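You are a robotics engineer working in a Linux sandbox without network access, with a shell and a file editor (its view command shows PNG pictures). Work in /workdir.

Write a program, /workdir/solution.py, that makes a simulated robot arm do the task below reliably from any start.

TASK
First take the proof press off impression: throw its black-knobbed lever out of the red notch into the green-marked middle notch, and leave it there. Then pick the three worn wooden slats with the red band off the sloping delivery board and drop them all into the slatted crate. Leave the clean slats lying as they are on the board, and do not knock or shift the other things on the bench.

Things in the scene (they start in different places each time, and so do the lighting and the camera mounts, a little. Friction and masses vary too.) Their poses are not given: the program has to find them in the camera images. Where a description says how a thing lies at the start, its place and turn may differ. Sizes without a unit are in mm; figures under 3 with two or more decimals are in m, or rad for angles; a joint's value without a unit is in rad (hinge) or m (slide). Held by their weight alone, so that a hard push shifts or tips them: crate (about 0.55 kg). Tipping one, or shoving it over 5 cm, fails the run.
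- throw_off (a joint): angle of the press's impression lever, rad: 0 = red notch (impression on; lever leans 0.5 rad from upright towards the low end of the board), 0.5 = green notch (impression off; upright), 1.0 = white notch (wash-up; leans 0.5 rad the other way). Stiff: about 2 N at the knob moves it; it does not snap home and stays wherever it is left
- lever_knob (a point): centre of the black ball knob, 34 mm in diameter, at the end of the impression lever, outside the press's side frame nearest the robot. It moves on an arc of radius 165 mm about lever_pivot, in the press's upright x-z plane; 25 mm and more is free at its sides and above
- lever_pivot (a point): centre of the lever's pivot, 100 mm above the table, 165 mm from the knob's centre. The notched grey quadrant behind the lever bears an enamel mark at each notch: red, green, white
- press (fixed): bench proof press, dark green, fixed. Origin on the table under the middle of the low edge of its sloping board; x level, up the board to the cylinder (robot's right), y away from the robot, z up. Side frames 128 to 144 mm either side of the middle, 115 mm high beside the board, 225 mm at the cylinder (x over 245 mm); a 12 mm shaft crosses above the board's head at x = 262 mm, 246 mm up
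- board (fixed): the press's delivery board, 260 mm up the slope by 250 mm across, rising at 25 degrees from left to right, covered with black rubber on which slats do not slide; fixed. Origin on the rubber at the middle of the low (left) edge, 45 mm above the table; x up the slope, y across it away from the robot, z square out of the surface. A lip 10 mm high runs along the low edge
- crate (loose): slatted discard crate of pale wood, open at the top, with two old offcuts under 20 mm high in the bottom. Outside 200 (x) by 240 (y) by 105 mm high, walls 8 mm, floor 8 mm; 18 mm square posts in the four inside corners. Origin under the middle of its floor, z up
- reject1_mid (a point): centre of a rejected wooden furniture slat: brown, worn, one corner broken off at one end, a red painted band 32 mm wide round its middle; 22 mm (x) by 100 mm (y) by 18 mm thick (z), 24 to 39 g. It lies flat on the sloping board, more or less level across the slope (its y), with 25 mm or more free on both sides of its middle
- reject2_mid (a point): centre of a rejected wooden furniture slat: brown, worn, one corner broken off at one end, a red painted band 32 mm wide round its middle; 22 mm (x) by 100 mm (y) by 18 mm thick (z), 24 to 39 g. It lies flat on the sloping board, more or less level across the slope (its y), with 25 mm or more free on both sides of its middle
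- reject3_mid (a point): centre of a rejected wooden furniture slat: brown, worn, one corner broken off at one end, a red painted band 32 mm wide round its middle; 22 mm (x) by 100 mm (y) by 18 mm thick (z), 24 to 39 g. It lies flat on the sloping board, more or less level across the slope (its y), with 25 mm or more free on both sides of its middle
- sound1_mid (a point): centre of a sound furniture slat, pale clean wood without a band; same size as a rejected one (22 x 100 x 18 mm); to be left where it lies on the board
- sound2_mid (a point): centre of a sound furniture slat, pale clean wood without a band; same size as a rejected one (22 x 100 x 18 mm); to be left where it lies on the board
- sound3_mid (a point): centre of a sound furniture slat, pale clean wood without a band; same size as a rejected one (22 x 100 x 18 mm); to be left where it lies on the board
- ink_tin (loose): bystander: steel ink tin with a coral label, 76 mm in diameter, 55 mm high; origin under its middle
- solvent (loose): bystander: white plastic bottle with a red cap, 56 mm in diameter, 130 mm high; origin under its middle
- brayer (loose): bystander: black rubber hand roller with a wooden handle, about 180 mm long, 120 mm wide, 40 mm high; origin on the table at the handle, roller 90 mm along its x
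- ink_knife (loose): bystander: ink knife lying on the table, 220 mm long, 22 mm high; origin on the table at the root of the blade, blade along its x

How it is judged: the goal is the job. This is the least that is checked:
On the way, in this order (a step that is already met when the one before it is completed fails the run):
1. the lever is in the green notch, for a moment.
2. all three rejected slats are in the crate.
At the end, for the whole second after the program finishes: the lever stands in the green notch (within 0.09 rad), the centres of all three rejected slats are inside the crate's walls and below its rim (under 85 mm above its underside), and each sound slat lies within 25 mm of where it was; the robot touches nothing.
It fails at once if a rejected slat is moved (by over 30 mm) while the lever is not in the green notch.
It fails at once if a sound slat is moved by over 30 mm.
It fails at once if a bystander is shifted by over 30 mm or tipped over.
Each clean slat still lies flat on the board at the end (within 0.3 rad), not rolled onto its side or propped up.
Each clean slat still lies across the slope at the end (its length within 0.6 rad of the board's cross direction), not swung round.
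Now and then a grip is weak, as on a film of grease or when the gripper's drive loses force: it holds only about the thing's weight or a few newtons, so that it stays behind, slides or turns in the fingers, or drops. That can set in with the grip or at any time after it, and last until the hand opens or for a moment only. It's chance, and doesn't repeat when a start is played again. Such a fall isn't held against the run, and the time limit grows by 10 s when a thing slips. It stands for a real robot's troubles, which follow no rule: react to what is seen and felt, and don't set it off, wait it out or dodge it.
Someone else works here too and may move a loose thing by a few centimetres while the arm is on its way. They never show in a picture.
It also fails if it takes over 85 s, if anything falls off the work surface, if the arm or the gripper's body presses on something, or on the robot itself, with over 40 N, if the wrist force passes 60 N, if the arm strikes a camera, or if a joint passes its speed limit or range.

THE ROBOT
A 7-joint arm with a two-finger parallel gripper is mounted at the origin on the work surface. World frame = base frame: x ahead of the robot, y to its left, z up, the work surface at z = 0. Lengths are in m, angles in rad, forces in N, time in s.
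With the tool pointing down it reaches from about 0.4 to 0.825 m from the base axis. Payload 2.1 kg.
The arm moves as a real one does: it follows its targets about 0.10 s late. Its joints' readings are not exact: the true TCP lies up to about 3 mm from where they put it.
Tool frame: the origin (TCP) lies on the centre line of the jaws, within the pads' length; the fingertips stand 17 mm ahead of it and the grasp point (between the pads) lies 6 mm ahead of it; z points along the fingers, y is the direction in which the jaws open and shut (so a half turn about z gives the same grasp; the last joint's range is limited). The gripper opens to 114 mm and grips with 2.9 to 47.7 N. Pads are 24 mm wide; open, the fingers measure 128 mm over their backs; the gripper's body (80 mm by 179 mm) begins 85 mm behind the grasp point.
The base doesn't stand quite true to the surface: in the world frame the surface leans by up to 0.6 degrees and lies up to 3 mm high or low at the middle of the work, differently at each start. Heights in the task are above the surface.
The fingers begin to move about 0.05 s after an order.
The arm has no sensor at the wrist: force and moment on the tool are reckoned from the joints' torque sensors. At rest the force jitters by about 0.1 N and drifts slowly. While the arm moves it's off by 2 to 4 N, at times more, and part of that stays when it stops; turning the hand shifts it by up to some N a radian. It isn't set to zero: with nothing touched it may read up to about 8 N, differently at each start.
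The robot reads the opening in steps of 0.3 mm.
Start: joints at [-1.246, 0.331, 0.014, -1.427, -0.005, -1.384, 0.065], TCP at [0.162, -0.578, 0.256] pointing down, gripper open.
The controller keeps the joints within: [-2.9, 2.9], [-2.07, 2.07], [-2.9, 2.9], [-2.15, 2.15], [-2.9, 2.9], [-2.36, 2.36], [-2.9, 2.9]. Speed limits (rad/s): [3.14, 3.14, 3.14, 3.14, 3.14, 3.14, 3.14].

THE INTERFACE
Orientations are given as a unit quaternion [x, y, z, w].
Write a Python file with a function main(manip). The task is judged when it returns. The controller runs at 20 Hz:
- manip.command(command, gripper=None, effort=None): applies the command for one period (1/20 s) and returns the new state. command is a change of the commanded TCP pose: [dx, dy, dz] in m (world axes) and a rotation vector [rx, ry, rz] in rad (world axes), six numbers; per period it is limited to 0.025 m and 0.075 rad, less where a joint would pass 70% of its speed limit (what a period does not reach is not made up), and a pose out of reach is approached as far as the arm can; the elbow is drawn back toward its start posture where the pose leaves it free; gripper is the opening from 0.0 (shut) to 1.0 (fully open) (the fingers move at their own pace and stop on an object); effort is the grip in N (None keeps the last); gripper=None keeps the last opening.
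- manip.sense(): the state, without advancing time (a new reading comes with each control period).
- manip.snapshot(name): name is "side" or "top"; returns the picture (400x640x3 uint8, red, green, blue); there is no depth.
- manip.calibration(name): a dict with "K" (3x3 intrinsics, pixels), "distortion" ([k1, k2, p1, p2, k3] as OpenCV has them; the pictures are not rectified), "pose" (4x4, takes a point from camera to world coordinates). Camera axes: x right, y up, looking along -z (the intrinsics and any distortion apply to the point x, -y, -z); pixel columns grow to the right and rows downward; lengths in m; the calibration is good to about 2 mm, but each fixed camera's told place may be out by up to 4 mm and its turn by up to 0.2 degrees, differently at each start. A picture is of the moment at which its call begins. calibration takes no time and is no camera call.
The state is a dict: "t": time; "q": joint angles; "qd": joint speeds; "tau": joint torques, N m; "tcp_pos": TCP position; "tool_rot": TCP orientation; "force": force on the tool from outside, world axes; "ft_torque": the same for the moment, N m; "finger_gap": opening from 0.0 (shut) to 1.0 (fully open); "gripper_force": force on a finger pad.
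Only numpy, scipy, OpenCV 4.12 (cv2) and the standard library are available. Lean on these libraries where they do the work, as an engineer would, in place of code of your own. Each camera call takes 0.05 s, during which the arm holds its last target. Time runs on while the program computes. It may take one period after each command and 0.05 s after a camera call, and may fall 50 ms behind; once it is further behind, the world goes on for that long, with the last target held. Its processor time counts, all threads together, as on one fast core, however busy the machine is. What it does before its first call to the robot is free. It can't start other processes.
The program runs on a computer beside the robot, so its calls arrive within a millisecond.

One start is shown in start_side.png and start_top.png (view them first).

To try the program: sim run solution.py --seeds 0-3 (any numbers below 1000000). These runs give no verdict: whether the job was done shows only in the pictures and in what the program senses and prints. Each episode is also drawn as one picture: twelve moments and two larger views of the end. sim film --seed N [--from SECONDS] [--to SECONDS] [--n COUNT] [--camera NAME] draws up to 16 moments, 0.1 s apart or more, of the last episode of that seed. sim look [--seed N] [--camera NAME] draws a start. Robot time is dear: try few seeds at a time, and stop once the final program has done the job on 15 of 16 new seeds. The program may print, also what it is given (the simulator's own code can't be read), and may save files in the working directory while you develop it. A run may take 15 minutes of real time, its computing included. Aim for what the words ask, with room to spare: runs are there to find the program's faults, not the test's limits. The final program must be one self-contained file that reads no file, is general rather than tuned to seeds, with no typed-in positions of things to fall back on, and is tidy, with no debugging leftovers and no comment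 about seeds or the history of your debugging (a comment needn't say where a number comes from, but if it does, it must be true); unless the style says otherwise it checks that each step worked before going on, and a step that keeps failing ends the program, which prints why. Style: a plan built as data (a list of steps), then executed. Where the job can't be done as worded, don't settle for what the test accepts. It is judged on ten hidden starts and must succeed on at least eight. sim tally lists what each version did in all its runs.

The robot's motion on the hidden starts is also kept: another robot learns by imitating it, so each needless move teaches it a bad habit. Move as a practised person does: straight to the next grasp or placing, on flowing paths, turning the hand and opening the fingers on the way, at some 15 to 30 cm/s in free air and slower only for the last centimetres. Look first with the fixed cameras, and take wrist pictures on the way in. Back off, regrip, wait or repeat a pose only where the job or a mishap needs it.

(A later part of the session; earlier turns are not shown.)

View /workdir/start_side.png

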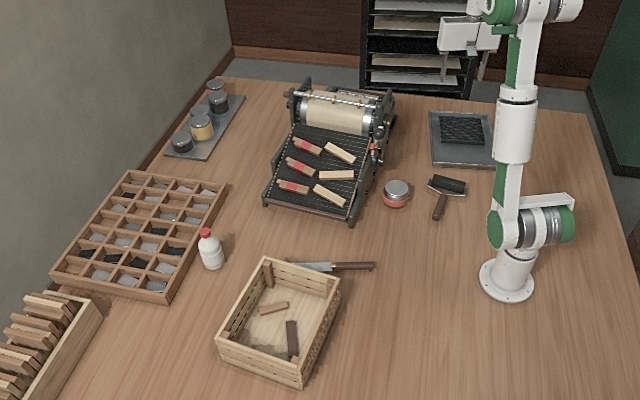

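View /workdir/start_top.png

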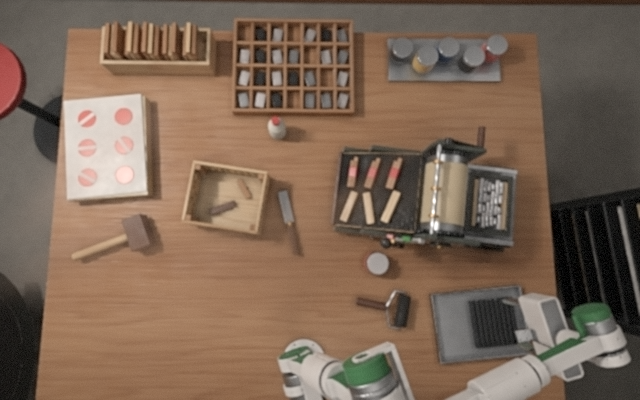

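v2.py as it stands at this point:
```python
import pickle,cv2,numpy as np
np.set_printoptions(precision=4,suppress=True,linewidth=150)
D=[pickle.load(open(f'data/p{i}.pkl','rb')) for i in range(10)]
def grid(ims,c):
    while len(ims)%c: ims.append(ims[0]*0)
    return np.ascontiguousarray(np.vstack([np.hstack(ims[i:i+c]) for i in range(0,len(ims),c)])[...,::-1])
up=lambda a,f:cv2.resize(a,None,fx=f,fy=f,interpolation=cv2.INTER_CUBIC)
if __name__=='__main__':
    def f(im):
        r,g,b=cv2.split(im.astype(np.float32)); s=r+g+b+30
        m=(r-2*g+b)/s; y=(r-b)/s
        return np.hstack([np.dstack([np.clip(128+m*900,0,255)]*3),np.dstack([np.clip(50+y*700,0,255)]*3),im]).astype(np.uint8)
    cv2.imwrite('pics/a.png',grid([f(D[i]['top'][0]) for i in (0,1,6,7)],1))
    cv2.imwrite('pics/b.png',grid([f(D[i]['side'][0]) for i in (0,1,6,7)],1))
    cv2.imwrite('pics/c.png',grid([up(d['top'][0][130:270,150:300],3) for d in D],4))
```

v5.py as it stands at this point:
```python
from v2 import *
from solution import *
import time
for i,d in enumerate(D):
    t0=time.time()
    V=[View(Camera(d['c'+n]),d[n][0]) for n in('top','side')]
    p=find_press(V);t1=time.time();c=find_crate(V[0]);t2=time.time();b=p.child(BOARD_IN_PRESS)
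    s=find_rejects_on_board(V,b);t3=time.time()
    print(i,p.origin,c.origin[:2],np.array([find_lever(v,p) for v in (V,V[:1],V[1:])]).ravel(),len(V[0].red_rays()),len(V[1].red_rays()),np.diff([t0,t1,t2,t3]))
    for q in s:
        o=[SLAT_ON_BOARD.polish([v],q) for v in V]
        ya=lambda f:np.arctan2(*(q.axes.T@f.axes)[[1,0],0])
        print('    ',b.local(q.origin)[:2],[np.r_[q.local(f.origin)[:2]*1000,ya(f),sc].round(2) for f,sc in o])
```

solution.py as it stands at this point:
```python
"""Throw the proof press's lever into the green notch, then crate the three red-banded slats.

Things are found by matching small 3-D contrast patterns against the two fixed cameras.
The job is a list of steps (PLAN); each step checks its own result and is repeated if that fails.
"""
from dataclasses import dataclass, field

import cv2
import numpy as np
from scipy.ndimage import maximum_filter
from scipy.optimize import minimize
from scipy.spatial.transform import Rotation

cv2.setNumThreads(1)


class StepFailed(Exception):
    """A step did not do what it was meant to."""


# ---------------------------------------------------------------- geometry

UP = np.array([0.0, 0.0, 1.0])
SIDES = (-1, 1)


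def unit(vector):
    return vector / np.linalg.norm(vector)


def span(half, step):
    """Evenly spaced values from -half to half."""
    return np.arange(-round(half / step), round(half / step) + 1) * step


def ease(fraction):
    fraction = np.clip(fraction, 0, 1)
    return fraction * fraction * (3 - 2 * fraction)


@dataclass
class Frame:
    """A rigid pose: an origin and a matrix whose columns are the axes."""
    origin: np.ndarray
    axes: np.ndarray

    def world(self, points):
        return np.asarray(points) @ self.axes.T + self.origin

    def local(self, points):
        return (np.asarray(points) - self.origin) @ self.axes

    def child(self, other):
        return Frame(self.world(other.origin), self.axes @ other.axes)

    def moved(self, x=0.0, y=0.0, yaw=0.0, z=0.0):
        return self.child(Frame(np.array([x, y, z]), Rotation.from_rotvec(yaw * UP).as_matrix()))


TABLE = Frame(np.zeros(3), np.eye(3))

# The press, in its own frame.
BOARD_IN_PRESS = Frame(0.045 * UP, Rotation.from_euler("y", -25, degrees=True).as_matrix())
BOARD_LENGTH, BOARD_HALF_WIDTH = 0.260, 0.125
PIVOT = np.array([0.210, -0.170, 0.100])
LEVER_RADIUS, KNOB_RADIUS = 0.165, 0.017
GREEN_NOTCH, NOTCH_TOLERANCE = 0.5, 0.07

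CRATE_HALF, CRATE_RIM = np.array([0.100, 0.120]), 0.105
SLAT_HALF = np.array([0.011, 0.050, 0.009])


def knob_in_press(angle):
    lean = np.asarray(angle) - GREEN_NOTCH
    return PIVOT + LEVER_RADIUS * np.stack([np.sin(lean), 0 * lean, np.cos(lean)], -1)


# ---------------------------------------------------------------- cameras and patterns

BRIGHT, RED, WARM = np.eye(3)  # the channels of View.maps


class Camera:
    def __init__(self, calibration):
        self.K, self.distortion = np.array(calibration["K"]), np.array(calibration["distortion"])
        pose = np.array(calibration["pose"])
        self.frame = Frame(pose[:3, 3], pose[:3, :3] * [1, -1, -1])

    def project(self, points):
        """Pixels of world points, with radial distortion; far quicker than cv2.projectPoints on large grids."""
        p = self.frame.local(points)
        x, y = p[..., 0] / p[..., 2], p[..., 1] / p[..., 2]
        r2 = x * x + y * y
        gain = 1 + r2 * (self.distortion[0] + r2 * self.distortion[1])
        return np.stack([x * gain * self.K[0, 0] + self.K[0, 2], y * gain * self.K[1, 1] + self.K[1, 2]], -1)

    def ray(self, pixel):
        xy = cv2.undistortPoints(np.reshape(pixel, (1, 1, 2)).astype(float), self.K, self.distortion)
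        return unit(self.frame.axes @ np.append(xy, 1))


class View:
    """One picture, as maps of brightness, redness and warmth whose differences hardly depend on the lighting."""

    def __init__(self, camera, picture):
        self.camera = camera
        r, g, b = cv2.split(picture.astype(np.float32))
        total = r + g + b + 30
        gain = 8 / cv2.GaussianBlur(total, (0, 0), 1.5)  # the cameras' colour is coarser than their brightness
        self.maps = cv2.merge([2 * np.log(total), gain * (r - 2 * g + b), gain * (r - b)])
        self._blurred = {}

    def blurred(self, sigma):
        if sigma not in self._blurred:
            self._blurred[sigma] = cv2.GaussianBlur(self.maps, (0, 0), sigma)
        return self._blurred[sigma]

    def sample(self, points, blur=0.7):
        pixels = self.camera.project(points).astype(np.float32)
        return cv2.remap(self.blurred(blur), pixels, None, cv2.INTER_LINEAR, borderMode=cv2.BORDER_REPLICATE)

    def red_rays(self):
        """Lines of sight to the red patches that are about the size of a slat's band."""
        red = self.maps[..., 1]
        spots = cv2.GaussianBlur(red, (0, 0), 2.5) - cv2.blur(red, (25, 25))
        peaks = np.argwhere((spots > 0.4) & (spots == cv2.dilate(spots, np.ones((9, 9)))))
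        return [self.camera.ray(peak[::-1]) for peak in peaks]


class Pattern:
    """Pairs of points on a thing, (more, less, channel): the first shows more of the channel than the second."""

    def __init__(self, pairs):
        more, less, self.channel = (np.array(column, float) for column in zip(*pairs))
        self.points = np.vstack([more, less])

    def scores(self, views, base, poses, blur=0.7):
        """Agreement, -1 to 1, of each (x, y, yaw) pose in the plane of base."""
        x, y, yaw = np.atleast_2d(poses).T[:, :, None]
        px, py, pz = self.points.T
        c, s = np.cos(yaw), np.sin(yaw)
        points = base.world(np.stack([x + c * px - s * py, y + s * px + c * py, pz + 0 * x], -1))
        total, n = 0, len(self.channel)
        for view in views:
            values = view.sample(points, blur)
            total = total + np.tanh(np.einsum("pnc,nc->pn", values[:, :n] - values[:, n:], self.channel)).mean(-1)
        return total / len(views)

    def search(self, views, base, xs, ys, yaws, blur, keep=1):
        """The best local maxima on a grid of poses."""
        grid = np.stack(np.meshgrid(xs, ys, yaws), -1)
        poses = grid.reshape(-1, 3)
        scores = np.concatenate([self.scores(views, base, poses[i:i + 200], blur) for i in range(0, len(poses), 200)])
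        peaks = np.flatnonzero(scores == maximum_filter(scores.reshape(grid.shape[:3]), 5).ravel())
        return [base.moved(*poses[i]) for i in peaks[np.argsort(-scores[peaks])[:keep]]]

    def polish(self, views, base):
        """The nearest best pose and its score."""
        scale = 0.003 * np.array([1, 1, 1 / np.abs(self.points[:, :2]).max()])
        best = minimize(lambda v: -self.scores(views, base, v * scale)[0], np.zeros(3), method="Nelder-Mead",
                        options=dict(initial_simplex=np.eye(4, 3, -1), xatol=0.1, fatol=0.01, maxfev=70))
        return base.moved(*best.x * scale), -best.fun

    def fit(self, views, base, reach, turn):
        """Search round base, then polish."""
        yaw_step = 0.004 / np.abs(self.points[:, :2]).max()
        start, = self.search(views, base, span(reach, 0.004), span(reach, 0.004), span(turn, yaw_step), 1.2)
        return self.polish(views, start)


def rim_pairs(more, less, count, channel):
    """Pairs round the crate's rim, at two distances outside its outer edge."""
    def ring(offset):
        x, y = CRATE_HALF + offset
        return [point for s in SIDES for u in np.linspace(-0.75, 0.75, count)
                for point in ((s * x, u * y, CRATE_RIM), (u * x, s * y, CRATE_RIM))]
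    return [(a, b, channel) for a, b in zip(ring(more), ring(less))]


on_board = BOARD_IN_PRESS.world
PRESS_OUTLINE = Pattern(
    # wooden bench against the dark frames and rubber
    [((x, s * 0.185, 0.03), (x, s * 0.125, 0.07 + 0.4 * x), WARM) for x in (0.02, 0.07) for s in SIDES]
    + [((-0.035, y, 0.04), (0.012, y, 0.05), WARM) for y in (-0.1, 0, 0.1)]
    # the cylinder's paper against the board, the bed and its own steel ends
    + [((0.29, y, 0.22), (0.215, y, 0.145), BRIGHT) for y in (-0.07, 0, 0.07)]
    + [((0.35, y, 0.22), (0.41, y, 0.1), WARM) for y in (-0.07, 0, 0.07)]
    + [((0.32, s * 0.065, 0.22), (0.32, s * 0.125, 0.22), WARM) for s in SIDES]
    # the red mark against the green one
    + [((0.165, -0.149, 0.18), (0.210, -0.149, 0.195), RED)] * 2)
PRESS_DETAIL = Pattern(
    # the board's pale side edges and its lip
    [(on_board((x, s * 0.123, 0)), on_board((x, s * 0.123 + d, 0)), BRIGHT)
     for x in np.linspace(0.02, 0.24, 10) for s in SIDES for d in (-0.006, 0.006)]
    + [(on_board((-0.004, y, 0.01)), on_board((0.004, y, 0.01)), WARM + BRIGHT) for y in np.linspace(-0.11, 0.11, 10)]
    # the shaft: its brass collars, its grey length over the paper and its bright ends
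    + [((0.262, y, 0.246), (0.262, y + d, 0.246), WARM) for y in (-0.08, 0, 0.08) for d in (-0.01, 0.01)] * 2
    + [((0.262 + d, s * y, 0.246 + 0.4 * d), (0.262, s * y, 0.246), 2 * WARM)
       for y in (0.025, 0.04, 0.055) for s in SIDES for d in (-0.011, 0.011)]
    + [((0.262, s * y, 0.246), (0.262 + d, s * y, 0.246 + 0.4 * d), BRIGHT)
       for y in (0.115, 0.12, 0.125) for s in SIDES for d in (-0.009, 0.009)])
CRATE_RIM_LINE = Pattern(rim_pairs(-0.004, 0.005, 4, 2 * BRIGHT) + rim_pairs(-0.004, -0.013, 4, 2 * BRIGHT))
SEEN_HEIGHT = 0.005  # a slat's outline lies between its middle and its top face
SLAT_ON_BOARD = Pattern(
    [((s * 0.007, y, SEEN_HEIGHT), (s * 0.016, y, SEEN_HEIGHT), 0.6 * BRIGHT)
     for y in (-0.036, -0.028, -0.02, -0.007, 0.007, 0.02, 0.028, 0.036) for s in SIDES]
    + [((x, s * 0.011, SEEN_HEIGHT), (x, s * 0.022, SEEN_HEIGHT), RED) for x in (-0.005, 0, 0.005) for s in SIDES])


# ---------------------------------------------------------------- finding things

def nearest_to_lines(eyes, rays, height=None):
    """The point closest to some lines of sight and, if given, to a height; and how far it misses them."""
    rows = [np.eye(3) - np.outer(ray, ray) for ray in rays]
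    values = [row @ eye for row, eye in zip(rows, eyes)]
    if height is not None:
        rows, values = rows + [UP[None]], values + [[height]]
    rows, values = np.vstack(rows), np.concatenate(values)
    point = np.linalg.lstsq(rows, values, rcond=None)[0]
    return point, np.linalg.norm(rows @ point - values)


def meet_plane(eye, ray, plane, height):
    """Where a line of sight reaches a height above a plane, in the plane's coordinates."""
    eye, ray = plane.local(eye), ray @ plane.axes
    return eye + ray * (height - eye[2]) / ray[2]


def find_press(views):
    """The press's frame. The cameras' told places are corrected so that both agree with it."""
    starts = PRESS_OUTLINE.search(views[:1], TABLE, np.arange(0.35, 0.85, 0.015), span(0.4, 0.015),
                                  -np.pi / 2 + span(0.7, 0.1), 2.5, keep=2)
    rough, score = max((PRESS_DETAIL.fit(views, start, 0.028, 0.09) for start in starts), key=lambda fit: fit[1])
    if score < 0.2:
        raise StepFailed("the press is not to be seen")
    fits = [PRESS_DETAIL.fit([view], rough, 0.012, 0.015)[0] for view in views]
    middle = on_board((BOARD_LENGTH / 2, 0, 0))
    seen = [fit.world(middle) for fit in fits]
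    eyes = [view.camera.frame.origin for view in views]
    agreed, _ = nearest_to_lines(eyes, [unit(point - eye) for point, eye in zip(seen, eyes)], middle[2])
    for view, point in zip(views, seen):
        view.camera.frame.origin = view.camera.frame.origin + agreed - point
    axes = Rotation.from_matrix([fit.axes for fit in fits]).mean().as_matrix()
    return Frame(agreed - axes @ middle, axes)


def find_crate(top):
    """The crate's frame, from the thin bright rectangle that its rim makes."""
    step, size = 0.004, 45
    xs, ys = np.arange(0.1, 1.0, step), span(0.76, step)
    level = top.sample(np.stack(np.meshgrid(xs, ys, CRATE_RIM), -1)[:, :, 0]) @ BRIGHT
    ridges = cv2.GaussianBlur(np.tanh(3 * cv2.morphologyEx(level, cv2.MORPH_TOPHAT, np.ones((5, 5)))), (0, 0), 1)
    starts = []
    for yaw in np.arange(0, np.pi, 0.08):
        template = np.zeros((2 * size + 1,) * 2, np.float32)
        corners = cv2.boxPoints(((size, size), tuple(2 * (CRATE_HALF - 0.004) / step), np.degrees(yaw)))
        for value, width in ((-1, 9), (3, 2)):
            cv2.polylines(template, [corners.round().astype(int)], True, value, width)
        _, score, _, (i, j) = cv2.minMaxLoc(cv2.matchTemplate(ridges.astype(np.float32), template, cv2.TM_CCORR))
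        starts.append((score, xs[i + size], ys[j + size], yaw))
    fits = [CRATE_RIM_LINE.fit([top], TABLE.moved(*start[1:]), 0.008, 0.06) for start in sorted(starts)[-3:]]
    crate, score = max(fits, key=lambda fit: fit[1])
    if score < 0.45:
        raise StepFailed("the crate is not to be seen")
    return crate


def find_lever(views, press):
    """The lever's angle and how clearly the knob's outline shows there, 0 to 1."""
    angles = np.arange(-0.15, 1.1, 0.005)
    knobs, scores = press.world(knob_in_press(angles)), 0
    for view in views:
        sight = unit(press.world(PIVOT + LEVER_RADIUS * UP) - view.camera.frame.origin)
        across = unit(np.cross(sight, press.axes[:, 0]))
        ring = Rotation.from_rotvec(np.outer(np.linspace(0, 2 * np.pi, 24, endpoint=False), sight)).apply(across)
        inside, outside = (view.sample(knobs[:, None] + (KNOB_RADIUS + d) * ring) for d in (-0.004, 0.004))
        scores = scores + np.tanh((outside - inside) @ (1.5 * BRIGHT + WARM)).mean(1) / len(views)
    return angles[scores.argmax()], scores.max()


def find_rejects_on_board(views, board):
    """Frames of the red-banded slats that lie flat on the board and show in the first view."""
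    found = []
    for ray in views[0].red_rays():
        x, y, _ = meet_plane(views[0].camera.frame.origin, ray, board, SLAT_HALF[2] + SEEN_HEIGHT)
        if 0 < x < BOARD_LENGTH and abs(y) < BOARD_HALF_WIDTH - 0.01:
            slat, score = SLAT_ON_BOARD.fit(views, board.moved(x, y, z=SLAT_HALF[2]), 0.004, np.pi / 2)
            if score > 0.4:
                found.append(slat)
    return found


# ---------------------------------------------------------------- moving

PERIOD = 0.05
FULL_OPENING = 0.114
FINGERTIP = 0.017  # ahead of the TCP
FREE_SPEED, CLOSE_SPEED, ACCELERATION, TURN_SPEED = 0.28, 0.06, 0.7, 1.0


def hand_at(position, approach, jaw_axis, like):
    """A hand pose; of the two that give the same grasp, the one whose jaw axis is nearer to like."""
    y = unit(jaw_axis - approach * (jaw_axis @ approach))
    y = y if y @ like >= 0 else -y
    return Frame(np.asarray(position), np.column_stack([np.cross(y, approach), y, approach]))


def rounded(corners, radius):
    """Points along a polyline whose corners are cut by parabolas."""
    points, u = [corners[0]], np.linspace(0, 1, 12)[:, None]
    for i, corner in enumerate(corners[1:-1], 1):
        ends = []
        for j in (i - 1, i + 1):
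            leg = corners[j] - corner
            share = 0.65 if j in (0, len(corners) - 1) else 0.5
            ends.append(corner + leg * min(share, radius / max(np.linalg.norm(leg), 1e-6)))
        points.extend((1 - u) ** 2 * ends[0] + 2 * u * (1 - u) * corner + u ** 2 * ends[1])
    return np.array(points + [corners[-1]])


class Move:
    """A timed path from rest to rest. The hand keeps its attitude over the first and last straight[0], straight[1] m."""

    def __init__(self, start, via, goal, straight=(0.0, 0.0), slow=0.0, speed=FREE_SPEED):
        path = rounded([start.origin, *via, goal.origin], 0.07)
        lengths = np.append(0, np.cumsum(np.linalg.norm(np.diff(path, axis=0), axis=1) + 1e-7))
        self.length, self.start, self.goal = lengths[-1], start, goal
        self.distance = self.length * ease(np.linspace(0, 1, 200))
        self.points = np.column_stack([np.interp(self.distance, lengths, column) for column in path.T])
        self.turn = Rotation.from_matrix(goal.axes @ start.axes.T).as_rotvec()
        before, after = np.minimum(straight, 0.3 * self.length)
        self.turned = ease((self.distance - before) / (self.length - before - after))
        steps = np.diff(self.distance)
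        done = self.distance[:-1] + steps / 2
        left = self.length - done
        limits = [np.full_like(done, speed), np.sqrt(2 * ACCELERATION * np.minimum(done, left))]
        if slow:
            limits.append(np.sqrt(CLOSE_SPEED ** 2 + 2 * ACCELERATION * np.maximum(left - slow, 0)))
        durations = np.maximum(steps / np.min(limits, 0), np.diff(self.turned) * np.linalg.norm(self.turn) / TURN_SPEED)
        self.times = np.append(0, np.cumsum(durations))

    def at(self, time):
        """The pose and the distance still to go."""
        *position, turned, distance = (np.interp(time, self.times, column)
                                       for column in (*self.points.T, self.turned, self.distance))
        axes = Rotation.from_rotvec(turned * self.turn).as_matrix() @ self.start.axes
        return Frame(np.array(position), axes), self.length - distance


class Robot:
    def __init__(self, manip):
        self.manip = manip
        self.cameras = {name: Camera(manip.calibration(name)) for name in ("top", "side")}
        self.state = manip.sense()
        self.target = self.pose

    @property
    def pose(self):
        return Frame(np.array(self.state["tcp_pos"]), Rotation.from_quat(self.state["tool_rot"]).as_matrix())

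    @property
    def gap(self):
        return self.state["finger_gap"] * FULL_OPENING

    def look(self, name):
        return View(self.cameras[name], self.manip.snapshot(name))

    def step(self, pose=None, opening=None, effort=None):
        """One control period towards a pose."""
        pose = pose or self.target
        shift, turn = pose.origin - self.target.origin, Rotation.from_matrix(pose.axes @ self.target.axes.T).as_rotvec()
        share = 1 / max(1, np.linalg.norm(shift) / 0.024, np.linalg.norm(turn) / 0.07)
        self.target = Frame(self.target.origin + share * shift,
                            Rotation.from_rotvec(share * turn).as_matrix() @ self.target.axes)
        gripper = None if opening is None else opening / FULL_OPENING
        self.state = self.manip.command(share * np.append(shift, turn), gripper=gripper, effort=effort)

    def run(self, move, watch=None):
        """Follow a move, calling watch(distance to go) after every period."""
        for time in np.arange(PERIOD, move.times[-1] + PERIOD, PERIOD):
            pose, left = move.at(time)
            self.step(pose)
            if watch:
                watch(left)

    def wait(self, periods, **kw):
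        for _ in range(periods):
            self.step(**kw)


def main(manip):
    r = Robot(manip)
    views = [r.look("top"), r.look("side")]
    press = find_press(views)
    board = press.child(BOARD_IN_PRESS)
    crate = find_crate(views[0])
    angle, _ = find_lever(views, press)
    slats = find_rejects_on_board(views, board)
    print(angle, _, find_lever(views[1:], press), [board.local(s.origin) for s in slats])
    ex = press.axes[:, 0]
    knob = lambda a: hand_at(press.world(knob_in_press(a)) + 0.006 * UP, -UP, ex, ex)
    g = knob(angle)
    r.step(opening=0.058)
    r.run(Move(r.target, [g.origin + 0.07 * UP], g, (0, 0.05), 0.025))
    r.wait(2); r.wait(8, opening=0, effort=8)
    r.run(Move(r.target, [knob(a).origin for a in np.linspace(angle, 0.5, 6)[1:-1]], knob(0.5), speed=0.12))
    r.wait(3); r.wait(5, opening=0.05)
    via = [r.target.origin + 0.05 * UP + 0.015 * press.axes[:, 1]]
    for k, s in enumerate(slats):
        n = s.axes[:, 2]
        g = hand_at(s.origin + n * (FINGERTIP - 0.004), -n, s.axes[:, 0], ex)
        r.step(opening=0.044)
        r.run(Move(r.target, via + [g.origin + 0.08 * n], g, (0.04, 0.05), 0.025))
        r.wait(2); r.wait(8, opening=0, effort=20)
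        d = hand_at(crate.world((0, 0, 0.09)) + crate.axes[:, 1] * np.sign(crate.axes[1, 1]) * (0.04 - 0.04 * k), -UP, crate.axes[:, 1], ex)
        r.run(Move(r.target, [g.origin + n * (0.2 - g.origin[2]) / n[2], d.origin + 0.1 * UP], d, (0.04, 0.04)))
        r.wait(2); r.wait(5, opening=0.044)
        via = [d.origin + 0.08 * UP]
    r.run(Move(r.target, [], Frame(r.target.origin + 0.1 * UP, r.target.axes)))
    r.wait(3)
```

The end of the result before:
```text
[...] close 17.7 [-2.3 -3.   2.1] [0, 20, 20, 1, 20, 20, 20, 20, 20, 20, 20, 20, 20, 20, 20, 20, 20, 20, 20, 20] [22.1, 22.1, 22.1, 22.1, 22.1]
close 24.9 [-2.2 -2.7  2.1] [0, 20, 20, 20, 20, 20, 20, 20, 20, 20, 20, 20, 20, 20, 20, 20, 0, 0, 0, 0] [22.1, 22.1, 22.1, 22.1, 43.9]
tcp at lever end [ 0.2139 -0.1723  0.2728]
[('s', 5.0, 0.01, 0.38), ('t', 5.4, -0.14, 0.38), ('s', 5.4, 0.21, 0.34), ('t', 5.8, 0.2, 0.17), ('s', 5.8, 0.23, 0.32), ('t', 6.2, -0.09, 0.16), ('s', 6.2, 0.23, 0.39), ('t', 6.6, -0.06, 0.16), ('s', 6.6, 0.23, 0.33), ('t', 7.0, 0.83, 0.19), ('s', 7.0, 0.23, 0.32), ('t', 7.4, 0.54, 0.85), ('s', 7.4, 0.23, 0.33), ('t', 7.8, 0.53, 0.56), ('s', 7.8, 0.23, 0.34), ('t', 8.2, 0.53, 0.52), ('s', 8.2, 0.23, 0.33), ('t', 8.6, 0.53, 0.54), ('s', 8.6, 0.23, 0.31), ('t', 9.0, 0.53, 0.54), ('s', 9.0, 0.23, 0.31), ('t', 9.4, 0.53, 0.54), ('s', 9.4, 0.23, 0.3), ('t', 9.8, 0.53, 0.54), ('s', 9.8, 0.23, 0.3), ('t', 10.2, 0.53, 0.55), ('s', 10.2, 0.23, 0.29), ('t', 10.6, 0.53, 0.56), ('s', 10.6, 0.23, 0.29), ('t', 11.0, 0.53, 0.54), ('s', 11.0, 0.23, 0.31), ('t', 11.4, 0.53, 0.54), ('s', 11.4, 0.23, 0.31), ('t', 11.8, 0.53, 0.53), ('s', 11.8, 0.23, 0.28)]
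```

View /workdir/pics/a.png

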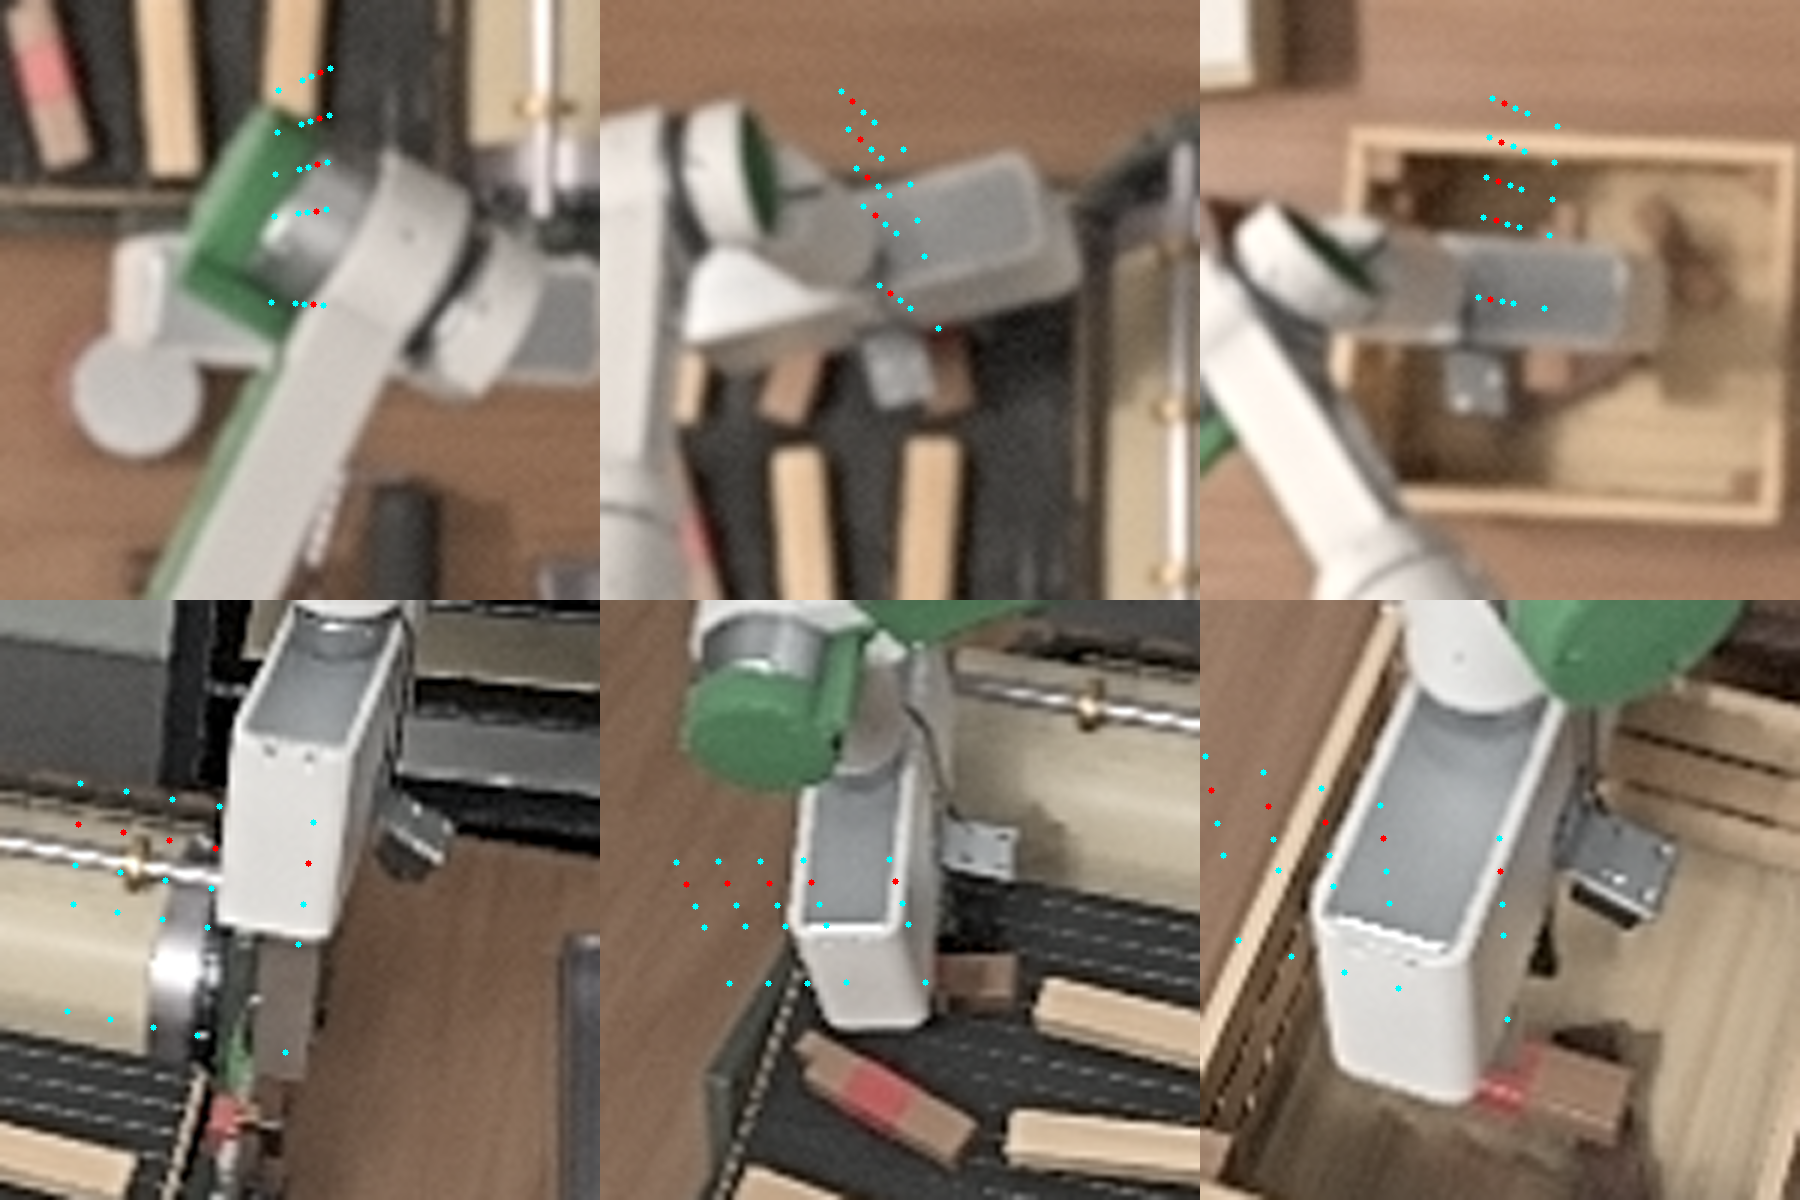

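```bash
cd /workdir; python3 - <<'E'
s=open('solution.py').read()
s=s.replace("from dataclasses import dataclass, field\n","from dataclasses import dataclass\nfrom itertools import product\nfrom typing import Callable\n")
a=s.index('def find_rejects_on_board')
s=s[:a]+'''def over_board(point):
    """Whether a point given in the board's frame is within its edges."""
    return -0.01 < point[0] < BOARD_LENGTH and abs(point[1]) < BOARD_HALF_WIDTH


def over_crate(crate, point, margin=0.0):
    return np.all(np.abs(crate.local(point)[:2]) < CRATE_HALF - margin)


def into_crate(crate, eye, ray):
    return over_crate(crate, meet_plane(eye, ray, TABLE, CRATE_RIM))


def find_slat_near(view, board, slat, reach):
    """The red-banded slat lying flat on the board within reach of a known pose, or None if none shows."""
    for ray in view.red_rays():
        x, y, _ = meet_plane(view.eye, ray, board, SLAT_HALF[2] + SEEN_HEIGHT)
        start = board.moved(x, y, z=SLAT_HALF[2])
        if np.linalg.norm(start.origin - slat.origin) < reach:
            found, score = SLAT_ON_BOARD.fit([view], start, 0.004, np.pi / 2)
            if score > 0.52:
                return found
    return None


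def find_rejects(views, board, crate):
    """Frames of the red-banded slats on the board, and of any that fell on the bench near the way to the crate."""
    top, side = views
    side_rays, found = side.red_rays(), []
    way = np.linspace(board.origin, crate.origin, 10)[:, :2]
    for ray in top.red_rays():
        on_it = over_board(meet_plane(top.eye, ray, board, SLAT_HALF[2]))
        ground = board if on_it else TABLE
        x, y, z = meet_plane(top.eye, ray, ground, SLAT_HALF[2] + SEEN_HEIGHT)
        if into_crate(crate, top.eye, ray) or not (on_it or np.linalg.norm(way - (x, y), axis=1).min() < 0.25):
            continue
        # It lies flat unless the side camera shows its band well above the ground.
        seen_by = [top]
        for other in side_rays:
            point, miss = nearest_to_lines([top.eye, side.eye], [ray, other])
            point = ground.local(point)
            if miss < 0.004 and 0 < point[2] < 0.15:
                seen_by = views
                if point[2] > 2 * SLAT_HALF[2] + 0.003:
                    x, y, z = point
                break
        if z < 0.06:
            pattern = SLAT_ON_BOARD if on_it else SLAT_ON_BENCH
            slat, score = pattern.fit(seen_by, ground.moved(x, y, z=z - SEEN_HEIGHT), 0.004, np.pi / 2)
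            if score > 0.35 and all(np.linalg.norm(slat.origin - known.origin) > 0.015 for known in found):
                found.append(slat)
    return found


def find_clean_wood(views, board, rejects):
    """Points on top of the clean slats: whatever both cameras show as bright on the rubber, bar the rejects."""
    grid = np.meshgrid(np.arange(0.012, 0.24, 0.003), span(0.111, 0.003), SLAT_HALF[2] + SEEN_HEIGHT)
    points = board.world(np.stack(grid, -1)[:, :, 0])
    bright = True
    for view in views:
        level = cv2.normalize(view.sample(points) @ BRIGHT, None, 0, 255, cv2.NORM_MINMAX, cv2.CV_8U)
        bright = bright & cv2.threshold(level, 0, 1, cv2.THRESH_OTSU)[1]
    points = points[cv2.morphologyEx(bright, cv2.MORPH_OPEN, np.ones((3, 3))) > 0]
    for slat in rejects:
        points = points[np.any(np.abs(slat.local(points)[:, :2]) > SLAT_HALF[:2] + 0.005, axis=1)]
    return points + (SLAT_HALF[2] - SEEN_HEIGHT) * board.axes[:, 2]


# ---------------------------------------------------------------- choosing a grasp

FULL_OPENING, FINGER_THICKNESS = 0.114, 0.007
FINGERTIP, GRASP_POINT, BODY = 0.017, 0.006, -0.079  # along the tool's z, from the TCP
TIP_DEPTH = 0.0045  # of the fingertips below a slat's middle
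SLAT_OPENING, KNOB_OPENING = 0.042, 0.056


def hand_at(position, approach, jaw_axis, like):
    """A hand pose; of the two that give the same grasp, the one whose jaw axis is nearer to like."""
    y = unit(jaw_axis - approach * (jaw_axis @ approach))
    y = y if y @ like >= 0 else -y
    return Frame(np.asarray(position), np.column_stack([np.cross(y, approach), y, approach]))


def polyline(*corners):
    return np.vstack([np.linspace(a, b, int(np.linalg.norm(np.subtract(a, b)) / 0.005) + 2)
                      for a, b in zip(corners, corners[1:])])


def outline(half, z):
    return polyline(*[(sx * half[0], sy * half[1], z) for sx, sy in ((1, 1), (1, -1), (-1, -1), (-1, 1), (1, 1))])


PRESS_EDGES = np.vstack(
    [polyline((-0.015, y, 0.07), (0.085, y, 0.07), (0.085, y, 0.115), (0.245, y, 0.115), (0.245, y, 0.26))
     for y in (-0.144, -0.128, 0.128, 0.144)]
    + [polyline(on_board((x, -0.125, 0.01)), on_board((x, 0.125, 0.01))) for x in (-0.008, 0)]
    + [polyline((0.25, -0.14, z), (0.25, 0.14, z)) for z in (0.2, 0.26)]
    + [polyline((0.15, -0.146, 0.17), (0.21, -0.146, 0.2), (0.21, -0.153, 0.28))])


def clearance(hand, opening, obstacles):
    """Least distance from the obstacle points to the space that the hand sweeps on its way in."""
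    x, y, z = hand.local(obstacles).T
    y = np.abs(y)
    fingers = [np.abs(x) - 0.012, opening / 2 - y, y - opening / 2 - FINGER_THICKNESS, z - FINGERTIP]
    body = [np.abs(x) - 0.040, y - 0.090, z - BODY]
    housing = [np.abs(x + 0.04) - 0.025, y - 0.02, z - BODY - 0.015]
    between = [np.abs(x) - 0.012, y - opening / 2, z - FINGERTIP]
    return min(np.max(part, 0).min() for part in (fingers, body, housing, between))


def choose_grasp(slat, obstacles, like):
    """Square on to the slat's middle if there is room; otherwise shifted, leaning or with the jaws less open."""
    obstacles = obstacles[np.linalg.norm(obstacles - slat.origin, axis=1) < 0.25]
    across, along, _ = slat.axes.T
    best, best_merit = None, -np.inf
    for lean, shift, opening in product((0, -0.2, 0.2, -0.4, 0.4), (0, -0.015, 0.015, -0.03, 0.03), (SLAT_OPENING, 0.032)):
        out = Rotation.from_rotvec(lean * along).apply(slat.axes[:, 2])
        lift = abs(np.sin(lean)) * opening / 2  # keeps the lower fingertip off the ground
        hand = hand_at(slat.origin + shift * along + (FINGERTIP - TIP_DEPTH + lift) * out, -out, across, like)
        room = min(clearance(hand, opening, obstacles), 0.005) if len(obstacles) else 0.005
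        merit = room - 0.008 * abs(lean) - 0.04 * abs(shift) - 0.25 * (SLAT_OPENING - opening)
        if merit > best_merit:
            best, best_merit = (hand, opening), merit
        if best_merit >= 0.004:
            break
    return best


# ---------------------------------------------------------------- moving

PERIOD, LAG = 0.05, 0.10
FREE_SPEED, CLOSE_SPEED, ACCELERATION, TURN_SPEED = 0.26, 0.06, 0.7, 0.9
TRAVEL_HEIGHT = 0.185  # clears the crate's rim and the bottle
SLOW_STRETCH, CONTACT_FORCE = 0.025, 9.0


def turn_between(start, goal):
    return Rotation.from_matrix(goal.axes @ start.axes.T).as_rotvec()


def displaced(pose, shift, turn):
    return Frame(pose.origin + shift, Rotation.from_rotvec(turn).as_matrix() @ pose.axes)


def backed_off(hand, least, height=TRAVEL_HEIGHT):
    """The point straight back along the fingers that is at least some way off and at least so high."""
    back = -hand.axes[:, 2]
    return hand.origin + back * max(least, (height - hand.origin[2]) / back[2])


def rounded(corners, radius):
    """Points along a polyline whose corners are cut by parabolas."""
    points, u = [corners[0]], np.linspace(0, 1, 12)[:, None]
    for i, corner in enumerate(corners[1:-1], 1):
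        ends = []
        for j in (i - 1, i + 1):
            leg = corners[j] - corner
            share = 0.6 if j in (0, len(corners) - 1) else 0.5
            ends.append(corner + leg * min(share, radius / max(np.linalg.norm(leg), 1e-6)))
        points.extend((1 - u) ** 2 * ends[0] + 2 * u * (1 - u) * corner + u ** 2 * ends[1])
    return np.array(points + [corners[-1]])


class Move:
    """A timed path from rest to rest, round some corner points. The hand turns on the way, not at the two ends."""

    def __init__(self, start, via, goal, slow=0.0, speed=FREE_SPEED):
        path = rounded([start.origin, *via, goal.origin], 0.07)
        lengths = np.append(0, np.cumsum(np.linalg.norm(np.diff(path, axis=0), axis=1) + 1e-7))
        self.length, self.start, self.goal, self.slow = lengths[-1], start, goal, slow
        self.distance = self.length * ease(np.linspace(0, 1, 200))
        self.points = np.column_stack([np.interp(self.distance, lengths, column) for column in path.T])
        self.turn, self.straight = turn_between(start, goal), min(0.04, 0.25 * self.length)
        self.turned = ease((self.distance - self.straight) / (self.length - 2 * self.straight))
        self.amendment = None
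        steps = np.diff(self.distance)
        done = self.distance[:-1] + steps / 2
        left = self.length - done
        limits = [np.full_like(done, speed), np.sqrt(2 * ACCELERATION * np.minimum(done, left))]
        if slow:
            limits.append(np.sqrt(CLOSE_SPEED ** 2 + 2 * ACCELERATION * np.maximum(left - slow, 0)))
        turning = np.diff(self.turned) * np.linalg.norm(self.turn) / TURN_SPEED
        self.times = np.append(0, np.cumsum(np.maximum(steps / np.min(limits, 0), turning)))

    def amend(self, goal, left):
        """Bend what is left of the path towards a new goal."""
        self.amendment = (left, goal.origin - self.goal.origin, turn_between(self.goal, goal))
        self.goal = goal

    def at(self, time):
        """The pose and the distance still to go."""
        *position, turned, distance = (np.interp(time, self.times, column)
                                       for column in (*self.points.T, self.turned, self.distance))
        pose, left = displaced(self.start, position - self.start.origin, turned * self.turn), self.length - distance
        if self.amendment:
            since, shift, turn = self.amendment
            share = ease((since - left) / max(since - self.straight, 0.01))
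            pose = displaced(pose, share * shift, share * turn)
        return pose, left


class Robot:
    def __init__(self, manip):
        self.manip = manip
        self.cameras = {name: Camera(manip.calibration(name)) for name in ("top", "side")}
        self.state = manip.sense()
        self.target = self.pose
        self.trail = [(self.state["t"], *self.target.origin)]

    @property
    def pose(self):
        return Frame(np.array(self.state["tcp_pos"]), Rotation.from_quat(self.state["tool_rot"]).as_matrix())

    @property
    def gap(self):
        return self.state["finger_gap"] * FULL_OPENING

    def look(self, name):
        return View(self.cameras[name], self.manip.snapshot(name))

    def step(self, pose=None, opening=None, effort=None, trim=False):
        """One control period towards a pose. With trim, the arm's standing offset from its targets is worked off."""
        pose = pose or self.target
        shift, turn = pose.origin - self.target.origin, turn_between(self.target, pose)
        share = 1 / max(1, np.linalg.norm(shift) / 0.023, np.linalg.norm(turn) / 0.07)
        self.target = displaced(self.target, share * shift, share * turn)
        command = share * np.append(shift, turn)
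        if trim:
            times, *columns = np.transpose(self.trail[-8:])
            due = [np.interp(self.state["t"] - LAG, times, column) for column in columns]
            command[:3] += np.clip(0.15 * (due - self.pose.origin), -0.001, 0.001)
        gripper = None if opening is None else opening / FULL_OPENING
        self.state = self.manip.command(command, gripper=gripper, effort=effort)
        self.trail.append((self.state["t"], *self.target.origin))

    def follow(self, move, opening=None):
        """Generator that runs a move, yielding the distance to go after each period.

        The fingers are set once the hand is clear of where it was. The slow end of a move stops at a touch."""
        begun, time, free_force = self.manip.sense()["t"], 0.0, None
        while time < move.times[-1]:
            # Time lost to a picture is made up over the next few periods.
            time = min(self.manip.sense()["t"] - begun + PERIOD, time + 1.4 * PERIOD)
            pose, left = move.at(time)
            clear = move.length - left > move.straight or self.gap < (opening or 0)
            self.step(pose, opening if clear else None, trim=left < move.slow)
            force = -np.dot(self.state["force"], move.goal.axes[:, 2])
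            if free_force is None or left > move.slow:
                free_force = force if free_force is None else 0.6 * free_force + 0.4 * force
            elif force - free_force > CONTACT_FORCE:
                self.step(Frame(self.pose.origin, self.target.axes))
                return
            yield left

    def run(self, move, opening=None):
        for _ in self.follow(move, opening):
            pass

    def brake(self):
        """Come to rest from the present speed."""
        (t0, *before), (t1, *now) = self.trail[-2:]
        stride = np.subtract(now, before) * PERIOD / (t1 - t0)
        for share in (0.75, 0.5, 0.25):
            self.step(displaced(self.target, share * stride, np.zeros(3)))

    def check_arrival(self, goal):
        for _ in range(8):
            self.step()
            if np.linalg.norm(self.pose.origin - self.target.origin) < 0.0025:
                break
        miss = np.linalg.norm(self.pose.origin - goal.origin)
        if miss > 0.008:
            raise StepFailed(f"the hand stopped {miss * 1000:.0f} mm short")

    def close(self, effort):
        """Shut the fingers until they stand still; returns the gap."""
        for count in range(30):
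            before = self.gap
            self.step(opening=0.0, effort=effort)
            if count > 2 and before - self.gap < 0.001:
                break
        return self.gap

    def release(self, opening):
        for _ in range(20):
            self.step(opening=opening)
            if self.gap > opening - 0.008:
                return
        raise StepFailed("the fingers do not open")


# ---------------------------------------------------------------- the job

REJECTS = 3
KNOB_EFFORT, SLAT_EFFORT = 6.0, 20.0
RELEASE_HEIGHT = 0.085
LAST_LOOK = 0.15  # level distance from a goal at which the hand does not hide it yet


class Job:
    """What is known about the bench, and the actions that the plan is made of."""

    def __init__(self, robot):
        self.robot = robot
        self.press = self.board = self.crate = self.lever = self.clean_wood = self.slat = None
        self.rejects = []
        self.stale = False  # something went wrong since the last full look

    def look_both(self):
        return [self.robot.look("top"), self.robot.look("side")]

    def survey(self):
        views = self.look_both()
        self.press = find_press(views)
        self.board = self.press.child(BOARD_IN_PRESS)
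        self.crate = find_crate(views[0])
        self.lever, clarity = find_lever(views, self.press)
        if clarity < 0.3:
            raise StepFailed("the lever's knob is not to be seen")
        self.rejects = find_rejects(views, self.board, self.crate)
        if len(self.rejects) != REJECTS:
            raise StepFailed(f"{len(self.rejects)} red-banded slats show, not {REJECTS}")
        self.clean_wood = find_clean_wood(views, self.board, self.rejects)

    def stand_back(self, in_press):
        """After a mishap, take the hand out of the cameras' way, to a point given in the press's frame."""
        robot, ahead = self.robot, self.press.axes[:, 0]
        goal = hand_at(self.press.world(in_press), -UP, ahead, ahead)
        robot.run(Move(robot.target, [backed_off(robot.target, 0.05, 0.3)], goal), SLAT_OPENING)
        robot.step()
        return self.look_both()

    def look_again(self):
        views = self.stand_back((0.16, -0.2, 0.33))
        self.crate = find_crate(views[0])
        self.rejects = find_rejects(views, self.board, self.crate)
        self.clean_wood = find_clean_wood(views, self.board, self.rejects)
        self.stale = False

    # The lever

    def hand_on_knob(self, angle):
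        """The jaws stand before and behind the knob, so that it is pushed and not dragged by friction."""
        ahead = self.press.axes[:, 0]
        return hand_at(self.press.world(knob_in_press(angle)) + GRASP_POINT * UP, -UP, ahead, ahead)

    def take_knob(self):
        robot, via = self.robot, []
        if self.lever is None:
            self.lever, _ = find_lever(self.stand_back((0.14, 0.0, 0.33)), self.press)
        angle, self.lever = self.lever, None
        goal = self.hand_on_knob(angle)
        robot.run(Move(robot.target, via + [backed_off(goal, 0.07)], goal, SLOW_STRETCH), KNOB_OPENING)
        robot.check_arrival(goal)
        if abs(robot.close(KNOB_EFFORT) - 2 * KNOB_RADIUS) > 0.008:
            robot.release(KNOB_OPENING)
            raise StepFailed("the knob is not between the fingers")
        self.lever = angle

    def swing_lever(self):
        robot, goal = self.robot, self.hand_on_knob(GREEN_NOTCH)
        arc = [self.hand_on_knob(angle).origin for angle in np.linspace(self.lever, GREEN_NOTCH, 6)[1:-1]]
        self.lever = None
        robot.run(Move(robot.target, arc, goal, speed=0.13))
        try:
            robot.check_arrival(goal)
            if abs(robot.gap - 2 * KNOB_RADIUS) > 0.008:
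                raise StepFailed("the knob got out of the grip")
        finally:
            robot.release(KNOB_OPENING)

    def check_lever(self):
        """The hand felt the knob all the way to the notch; if the top camera sees it clearly, it must agree."""
        angle, clarity = find_lever([self.robot.look("top")], self.press)
        if clarity > 0.7 and abs(angle - GREEN_NOTCH) > NOTCH_TOLERANCE:
            raise StepFailed(f"the lever stands at {angle:.2f} rad")

    # The slats

    def grasp_for(self, slat):
        obstacles = [self.clean_wood, self.press.world(PRESS_EDGES), self.crate.world(outline(CRATE_HALF, CRATE_RIM))]
        obstacles += [other.world(outline(SLAT_HALF, SLAT_HALF[2])) for other in self.rejects[1:]]
        return choose_grasp(slat, np.vstack(obstacles), self.press.axes[:, 0])

    def level_distance(self, goal):
        return np.linalg.norm((goal.origin - self.robot.target.origin)[:2])

    def reach_slat(self):
        """Bring the open fingers round the nearest reject, which is looked at once more on the way."""
        robot = self.robot
        if self.stale:
            self.look_again()
        if not self.rejects:
            raise StepFailed("no red-banded slat shows outside the crate")
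        self.rejects.sort(key=self.level_distance)
        slat = self.rejects[0]
        goal, opening = self.grasp_for(slat)
        back_again = np.linalg.norm(goal.local(robot.target.origin)[:2]) < 0.03
        via = [backed_off(goal, 0.05, 0)] if back_again else [backed_off(robot.target, 0.05), backed_off(goal, 0.08)]
        move, looked = Move(robot.target, via, goal, SLOW_STRETCH), back_again
        for left in robot.follow(move, opening):
            if not looked and self.level_distance(goal) < LAST_LOOK:
                from_below = self.board.local(robot.target.origin)[0] < self.board.local(slat.origin)[0]
                seen = find_slat_near(robot.look("top" if from_below else "side"), self.board, slat, 0.05)
                looked = True
                if seen and self.has_moved(seen):
                    self.rejects[0] = seen
                    move.amend(self.grasp_for(seen)[0], left)
        self.stale = True
        robot.check_arrival(move.goal)
        self.stale = False

    def has_moved(self, seen):
        """Whether a slat just seen is the one being fetched, in a new place."""
        distances = [np.linalg.norm(seen.origin - slat.origin) for slat in self.rejects]
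        flat = abs(self.board.local(self.rejects[0].origin)[2] - SLAT_HALF[2]) < 0.001
        return flat and np.argmin(distances) == 0 and distances[0] > 0.005

    def holding(self):
        return 0.014 < self.robot.gap < 0.031

    def grip_slat(self):
        opening = self.robot.gap
        self.robot.close(SLAT_EFFORT)
        if not self.holding():
            self.stale = True
            gap = self.robot.gap
            self.robot.release(opening)
            raise StepFailed(f"the fingers shut to {gap * 1000:.0f} mm, which is no slat")

    def hand_in_crate(self, offset):
        """Square to the crate with the least turn of the hand, offset from its middle towards the far side."""
        jaws = self.robot.target.axes[:, 1]
        axis = max(self.crate.axes.T[:2], key=lambda a: abs(a @ jaws))
        away = axis * np.sign(axis @ (self.crate.origin - self.press.origin))
        return hand_at(self.crate.origin + offset * away + RELEASE_HEIGHT * UP, -UP, axis, jaws)

    def track_crate(self):
        """Look whether the crate was moved; the top camera serves if the side camera shows too little of it."""
        for name in ("side", "top"):
            crate, score = CRATE_RIM_LINE.fit([self.robot.look(name)], self.crate, 0.056, 0.14)
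            if score > 0.36:
                self.crate = crate
                return

    def crate_slat(self, offset):
        """Carry the slat into the crate and let it go."""
        robot, grasp = self.robot, self.robot.target
        goal = self.hand_in_crate(offset)
        move, looked = Move(grasp, [backed_off(grasp, 0.055), backed_off(goal, 0)], goal), False
        for left in robot.follow(move):
            if not self.holding():
                robot.brake()
                return self.after_slip(grasp)
            if not looked and self.level_distance(goal) < 0.8 * LAST_LOOK:
                self.track_crate()
                move.amend(self.hand_in_crate(offset), left)
                looked = True
        robot.step()
        robot.release(SLAT_OPENING)
        self.rejects.pop(0)

    def after_slip(self, grasp):
        """Find out where the slat went. Unless that is the crate, the step has failed."""
        robot, wanted = self.robot, len(self.rejects)
        if over_crate(self.crate, robot.pose.origin, margin=0.075):
            self.rejects.pop(0)
            return
        if np.linalg.norm(robot.target.origin - grasp.origin) < 0.1:
            robot.run(Move(robot.target, [], Frame(backed_off(grasp, 0.09, 0), grasp.axes)), SLAT_OPENING)
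            seen = find_slat_near(robot.look("side"), self.board, self.rejects[0], 0.012)
            if seen:
                self.rejects[0] = seen
                raise StepFailed("the slat stayed behind")
        self.look_again()
        if len(self.rejects) >= wanted:
            raise StepFailed("the slat fell out of the fingers")

    def withdraw_and_check(self):
        """Rise out of the crate and see that no reject is left outside it."""
        robot = self.robot
        if robot.target.origin[2] < TRAVEL_HEIGHT:
            robot.run(Move(robot.target, [], Frame(backed_off(robot.target, 0), robot.target.axes)))
            robot.step()
        views = self.look_both()
        self.rejects = find_rejects(views, self.board, self.crate)
        if self.rejects:
            self.stale = True
            raise StepFailed("a red-banded slat is still outside the crate")
        bands = max(sum(into_crate(self.crate, view.eye, ray) for ray in view.red_rays()) for view in views)
        angle, _ = find_lever(views[:1], self.press)
        print(f"Lever seen at {angle:.2f} rad; no reject shows outside the crate, {bands} red bands show in it.")


@dataclass
class Step:
    name: str
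    action: Callable
    arguments: tuple = ()
    on_failure: str = None  # the step to go back to, if not this one


def build_plan():
    plan = [Step("survey the bench", Job.survey),
            Step("take the knob", Job.take_knob),
            Step("swing the lever to green", Job.swing_lever, on_failure="take the knob")]
    for number, offset in enumerate((0.04, 0.0, -0.04), 1):
        reach = f"reach for slat {number}"
        plan += [Step(reach, Job.reach_slat)]
        if number == 1:
            plan += [Step("check the lever", Job.check_lever, on_failure="take the knob")]
        plan += [Step(f"grip slat {number}", Job.grip_slat, on_failure=reach),
                 Step(f"crate slat {number}", Job.crate_slat, (offset,), on_failure=reach)]
    return plan + [Step("withdraw and check", Job.withdraw_and_check, on_failure=reach)]


MOST_FAILURES = 4  # of any one step


def main(manip):
    job, plan = Job(Robot(manip)), build_plan()
    names, failures, index = [step.name for step in plan], [0] * len(plan), 0
    while index < len(plan):
        step = plan[index]
        try:
            step.action(job, *step.arguments)
            index += 1
        except StepFailed as reason:
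            failures[index] += 1
            print(f"'{step.name}' failed at {manip.sense()['t']:.1f} s: {reason}.")
            if failures[index] == MOST_FAILURES:
                print(f"Giving up: '{step.name}' failed {MOST_FAILURES} times.")
                return
            index = names.index(step.on_failure or step.name)
    print("Job done.")
'''
s=s.replace("        self.camera = camera\n","        self.camera = camera\n",1)
s=s.replace("    def blurred(self, sigma):","    @property\n    def eye(self):\n        return self.camera.frame.origin\n\n    def blurred(self, sigma):")
s=s.replace("view.camera.frame.origin for view","view.eye for view").replace("- view.camera.frame.origin)","- view.eye)").replace("= view.camera.frame.origin + agreed","= view.eye + agreed")
s=s.replace('''

# ---------------------------------------------------------------- finding things''','''SLAT_ON_BENCH = SLAT_ON_BOARD


# ---------------------------------------------------------------- finding things''')
open('solution.py','w').write(s)
E
cat > v5.py <<'E'
from v2 import *
from solution import *
import time
for i,d in enumerate(D):
    V=[View(Camera(d['c'+n]),d[n][0]) for n in('top','side')]
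    p=find_press(V);c=find_crate(V[0]);b=p.child(BOARD_IN_PRESS)
    t0=time.time();s=find_rejects(V,b,c);t1=time.time();w=find_clean_wood(V,b,s);t2=time.time()
    ob=np.vstack([w,p.world(PRESS_EDGES),c.world(outline(CRATE_HALF,CRATE_RIM))])
    G=[choose_grasp(q,ob,p.axes[:,0]) for q in s];t3=time.time()
    _,sc=CRATE_RIM_LINE.fit(V[1:],c,.056,.14);t4=time.time()
    print(i,len(s),len(w),np.diff([t0,t1,t2,t3,t4]),round(sc,2),[(b.local(q.origin)[2].round(4).item(),q.local(g.origin).round(3).tolist(),o,round(clearance(g,o,ob)*1e3)) for q,(g,o) in zip(s,G)])
E
OMP_NUM_THREADS=1 python3 v5.py
```

```text
0 2 1094 [0.0166 0.0008 0.0007 0.024 ] 0.72 [(0.009, [-0.0, -0.0, 0.012], 0.042, 31), (0.009, [-0.0, -0.0, 0.012], 0.042, 9)]
1 3 979 [0.0202 0.0008 0.0053 0.0227] 0.86 [(0.009, [0.0, 0.0, 0.013], 0.042, 26), (0.009, [0.0, 0.0, 0.012], 0.042, 22), (-0.1113, [0.008, -0.03, 0.019], 0.042, -16)]
2 3 947 [0.0227 0.0008 0.0008 0.0244] 0.77 [(0.009, [-0.0, -0.0, 0.013], 0.042, 18), (0.009, [-0.0, -0.0, 0.013], 0.042, 25), (0.009, [0.0, -0.0, 0.013], 0.042, 19)]
3 4 917 [0.029  0.0009 0.0059 0.0292] 0.79 [(0.009, [-0.0, -0.0, 0.012], 0.042, 28), (0.009, [0.0, -0.0, 0.012], 0.042, 23), (0.009, [0.0, 0.0, 0.012], 0.042, 19), (-0.1209, [0.008, 0.0, 0.019], 0.042, -19)]
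4 3 907 [0.0241 0.0008 0.0008 0.0245] 0.57 [(0.009, [0.0, -0.0, 0.013], 0.042, 15), (0.009, [-0.0, -0.0, 0.012], 0.042, 24), (0.009, [0.0, -0.0, 0.012], 0.042, 19)]
5 3 1057 [0.0195 0.0008 0.0057 0.0247] 0.8 [(0.009, [-0.0, -0.0, 0.012], 0.042, 23), (0.009, [-0.0, -0.0, 0.013], 0.042, 25), (-0.1083, [0.008, -0.015, 0.019], 0.042, -15)]
6 4 912 [0.0251 0.0009 0.0058 0.0238] 0.73 [(0.009, [0.0, 0.0, 0.012], 0.042, 16), (0.009, [0.0, 0.0, 0.013], 0.042, 33), (0.009, [-0.0, 0.0, 0.012], 0.042, 15), (-0.1105, [0.008, -0.03, 0.019], 0.042, -18)]
7 3 902 [0.0214 0.0008 0.0008 0.0231] 0.66 [(0.009, [-0.0, 0.0, 0.012], 0.042, 10), (0.009, [-0.0, 0.0, 0.013], 0.042, 39), (0.009, [-0.0, 0.0, 0.013], 0.042, 12)]
8 3 916 [0.0238 0.0008 0.001  0.0237] 0.7 [(0.009, [-0.0, 0.0, 0.013], 0.042, 23), (0.009, [0.0, 0.0, 0.013], 0.042, 19), (0.009, [-0.0, 0.0, 0.013], 0.042, 15)]
9 2 1205 [0.0144 0.0008 0.0055 0.0248] 0.68 [(0.009, [0.0, 0.0, 0.013], 0.042, 17), (-0.1095, [0.008, -0.015, 0.019], 0.042, -19)]
```

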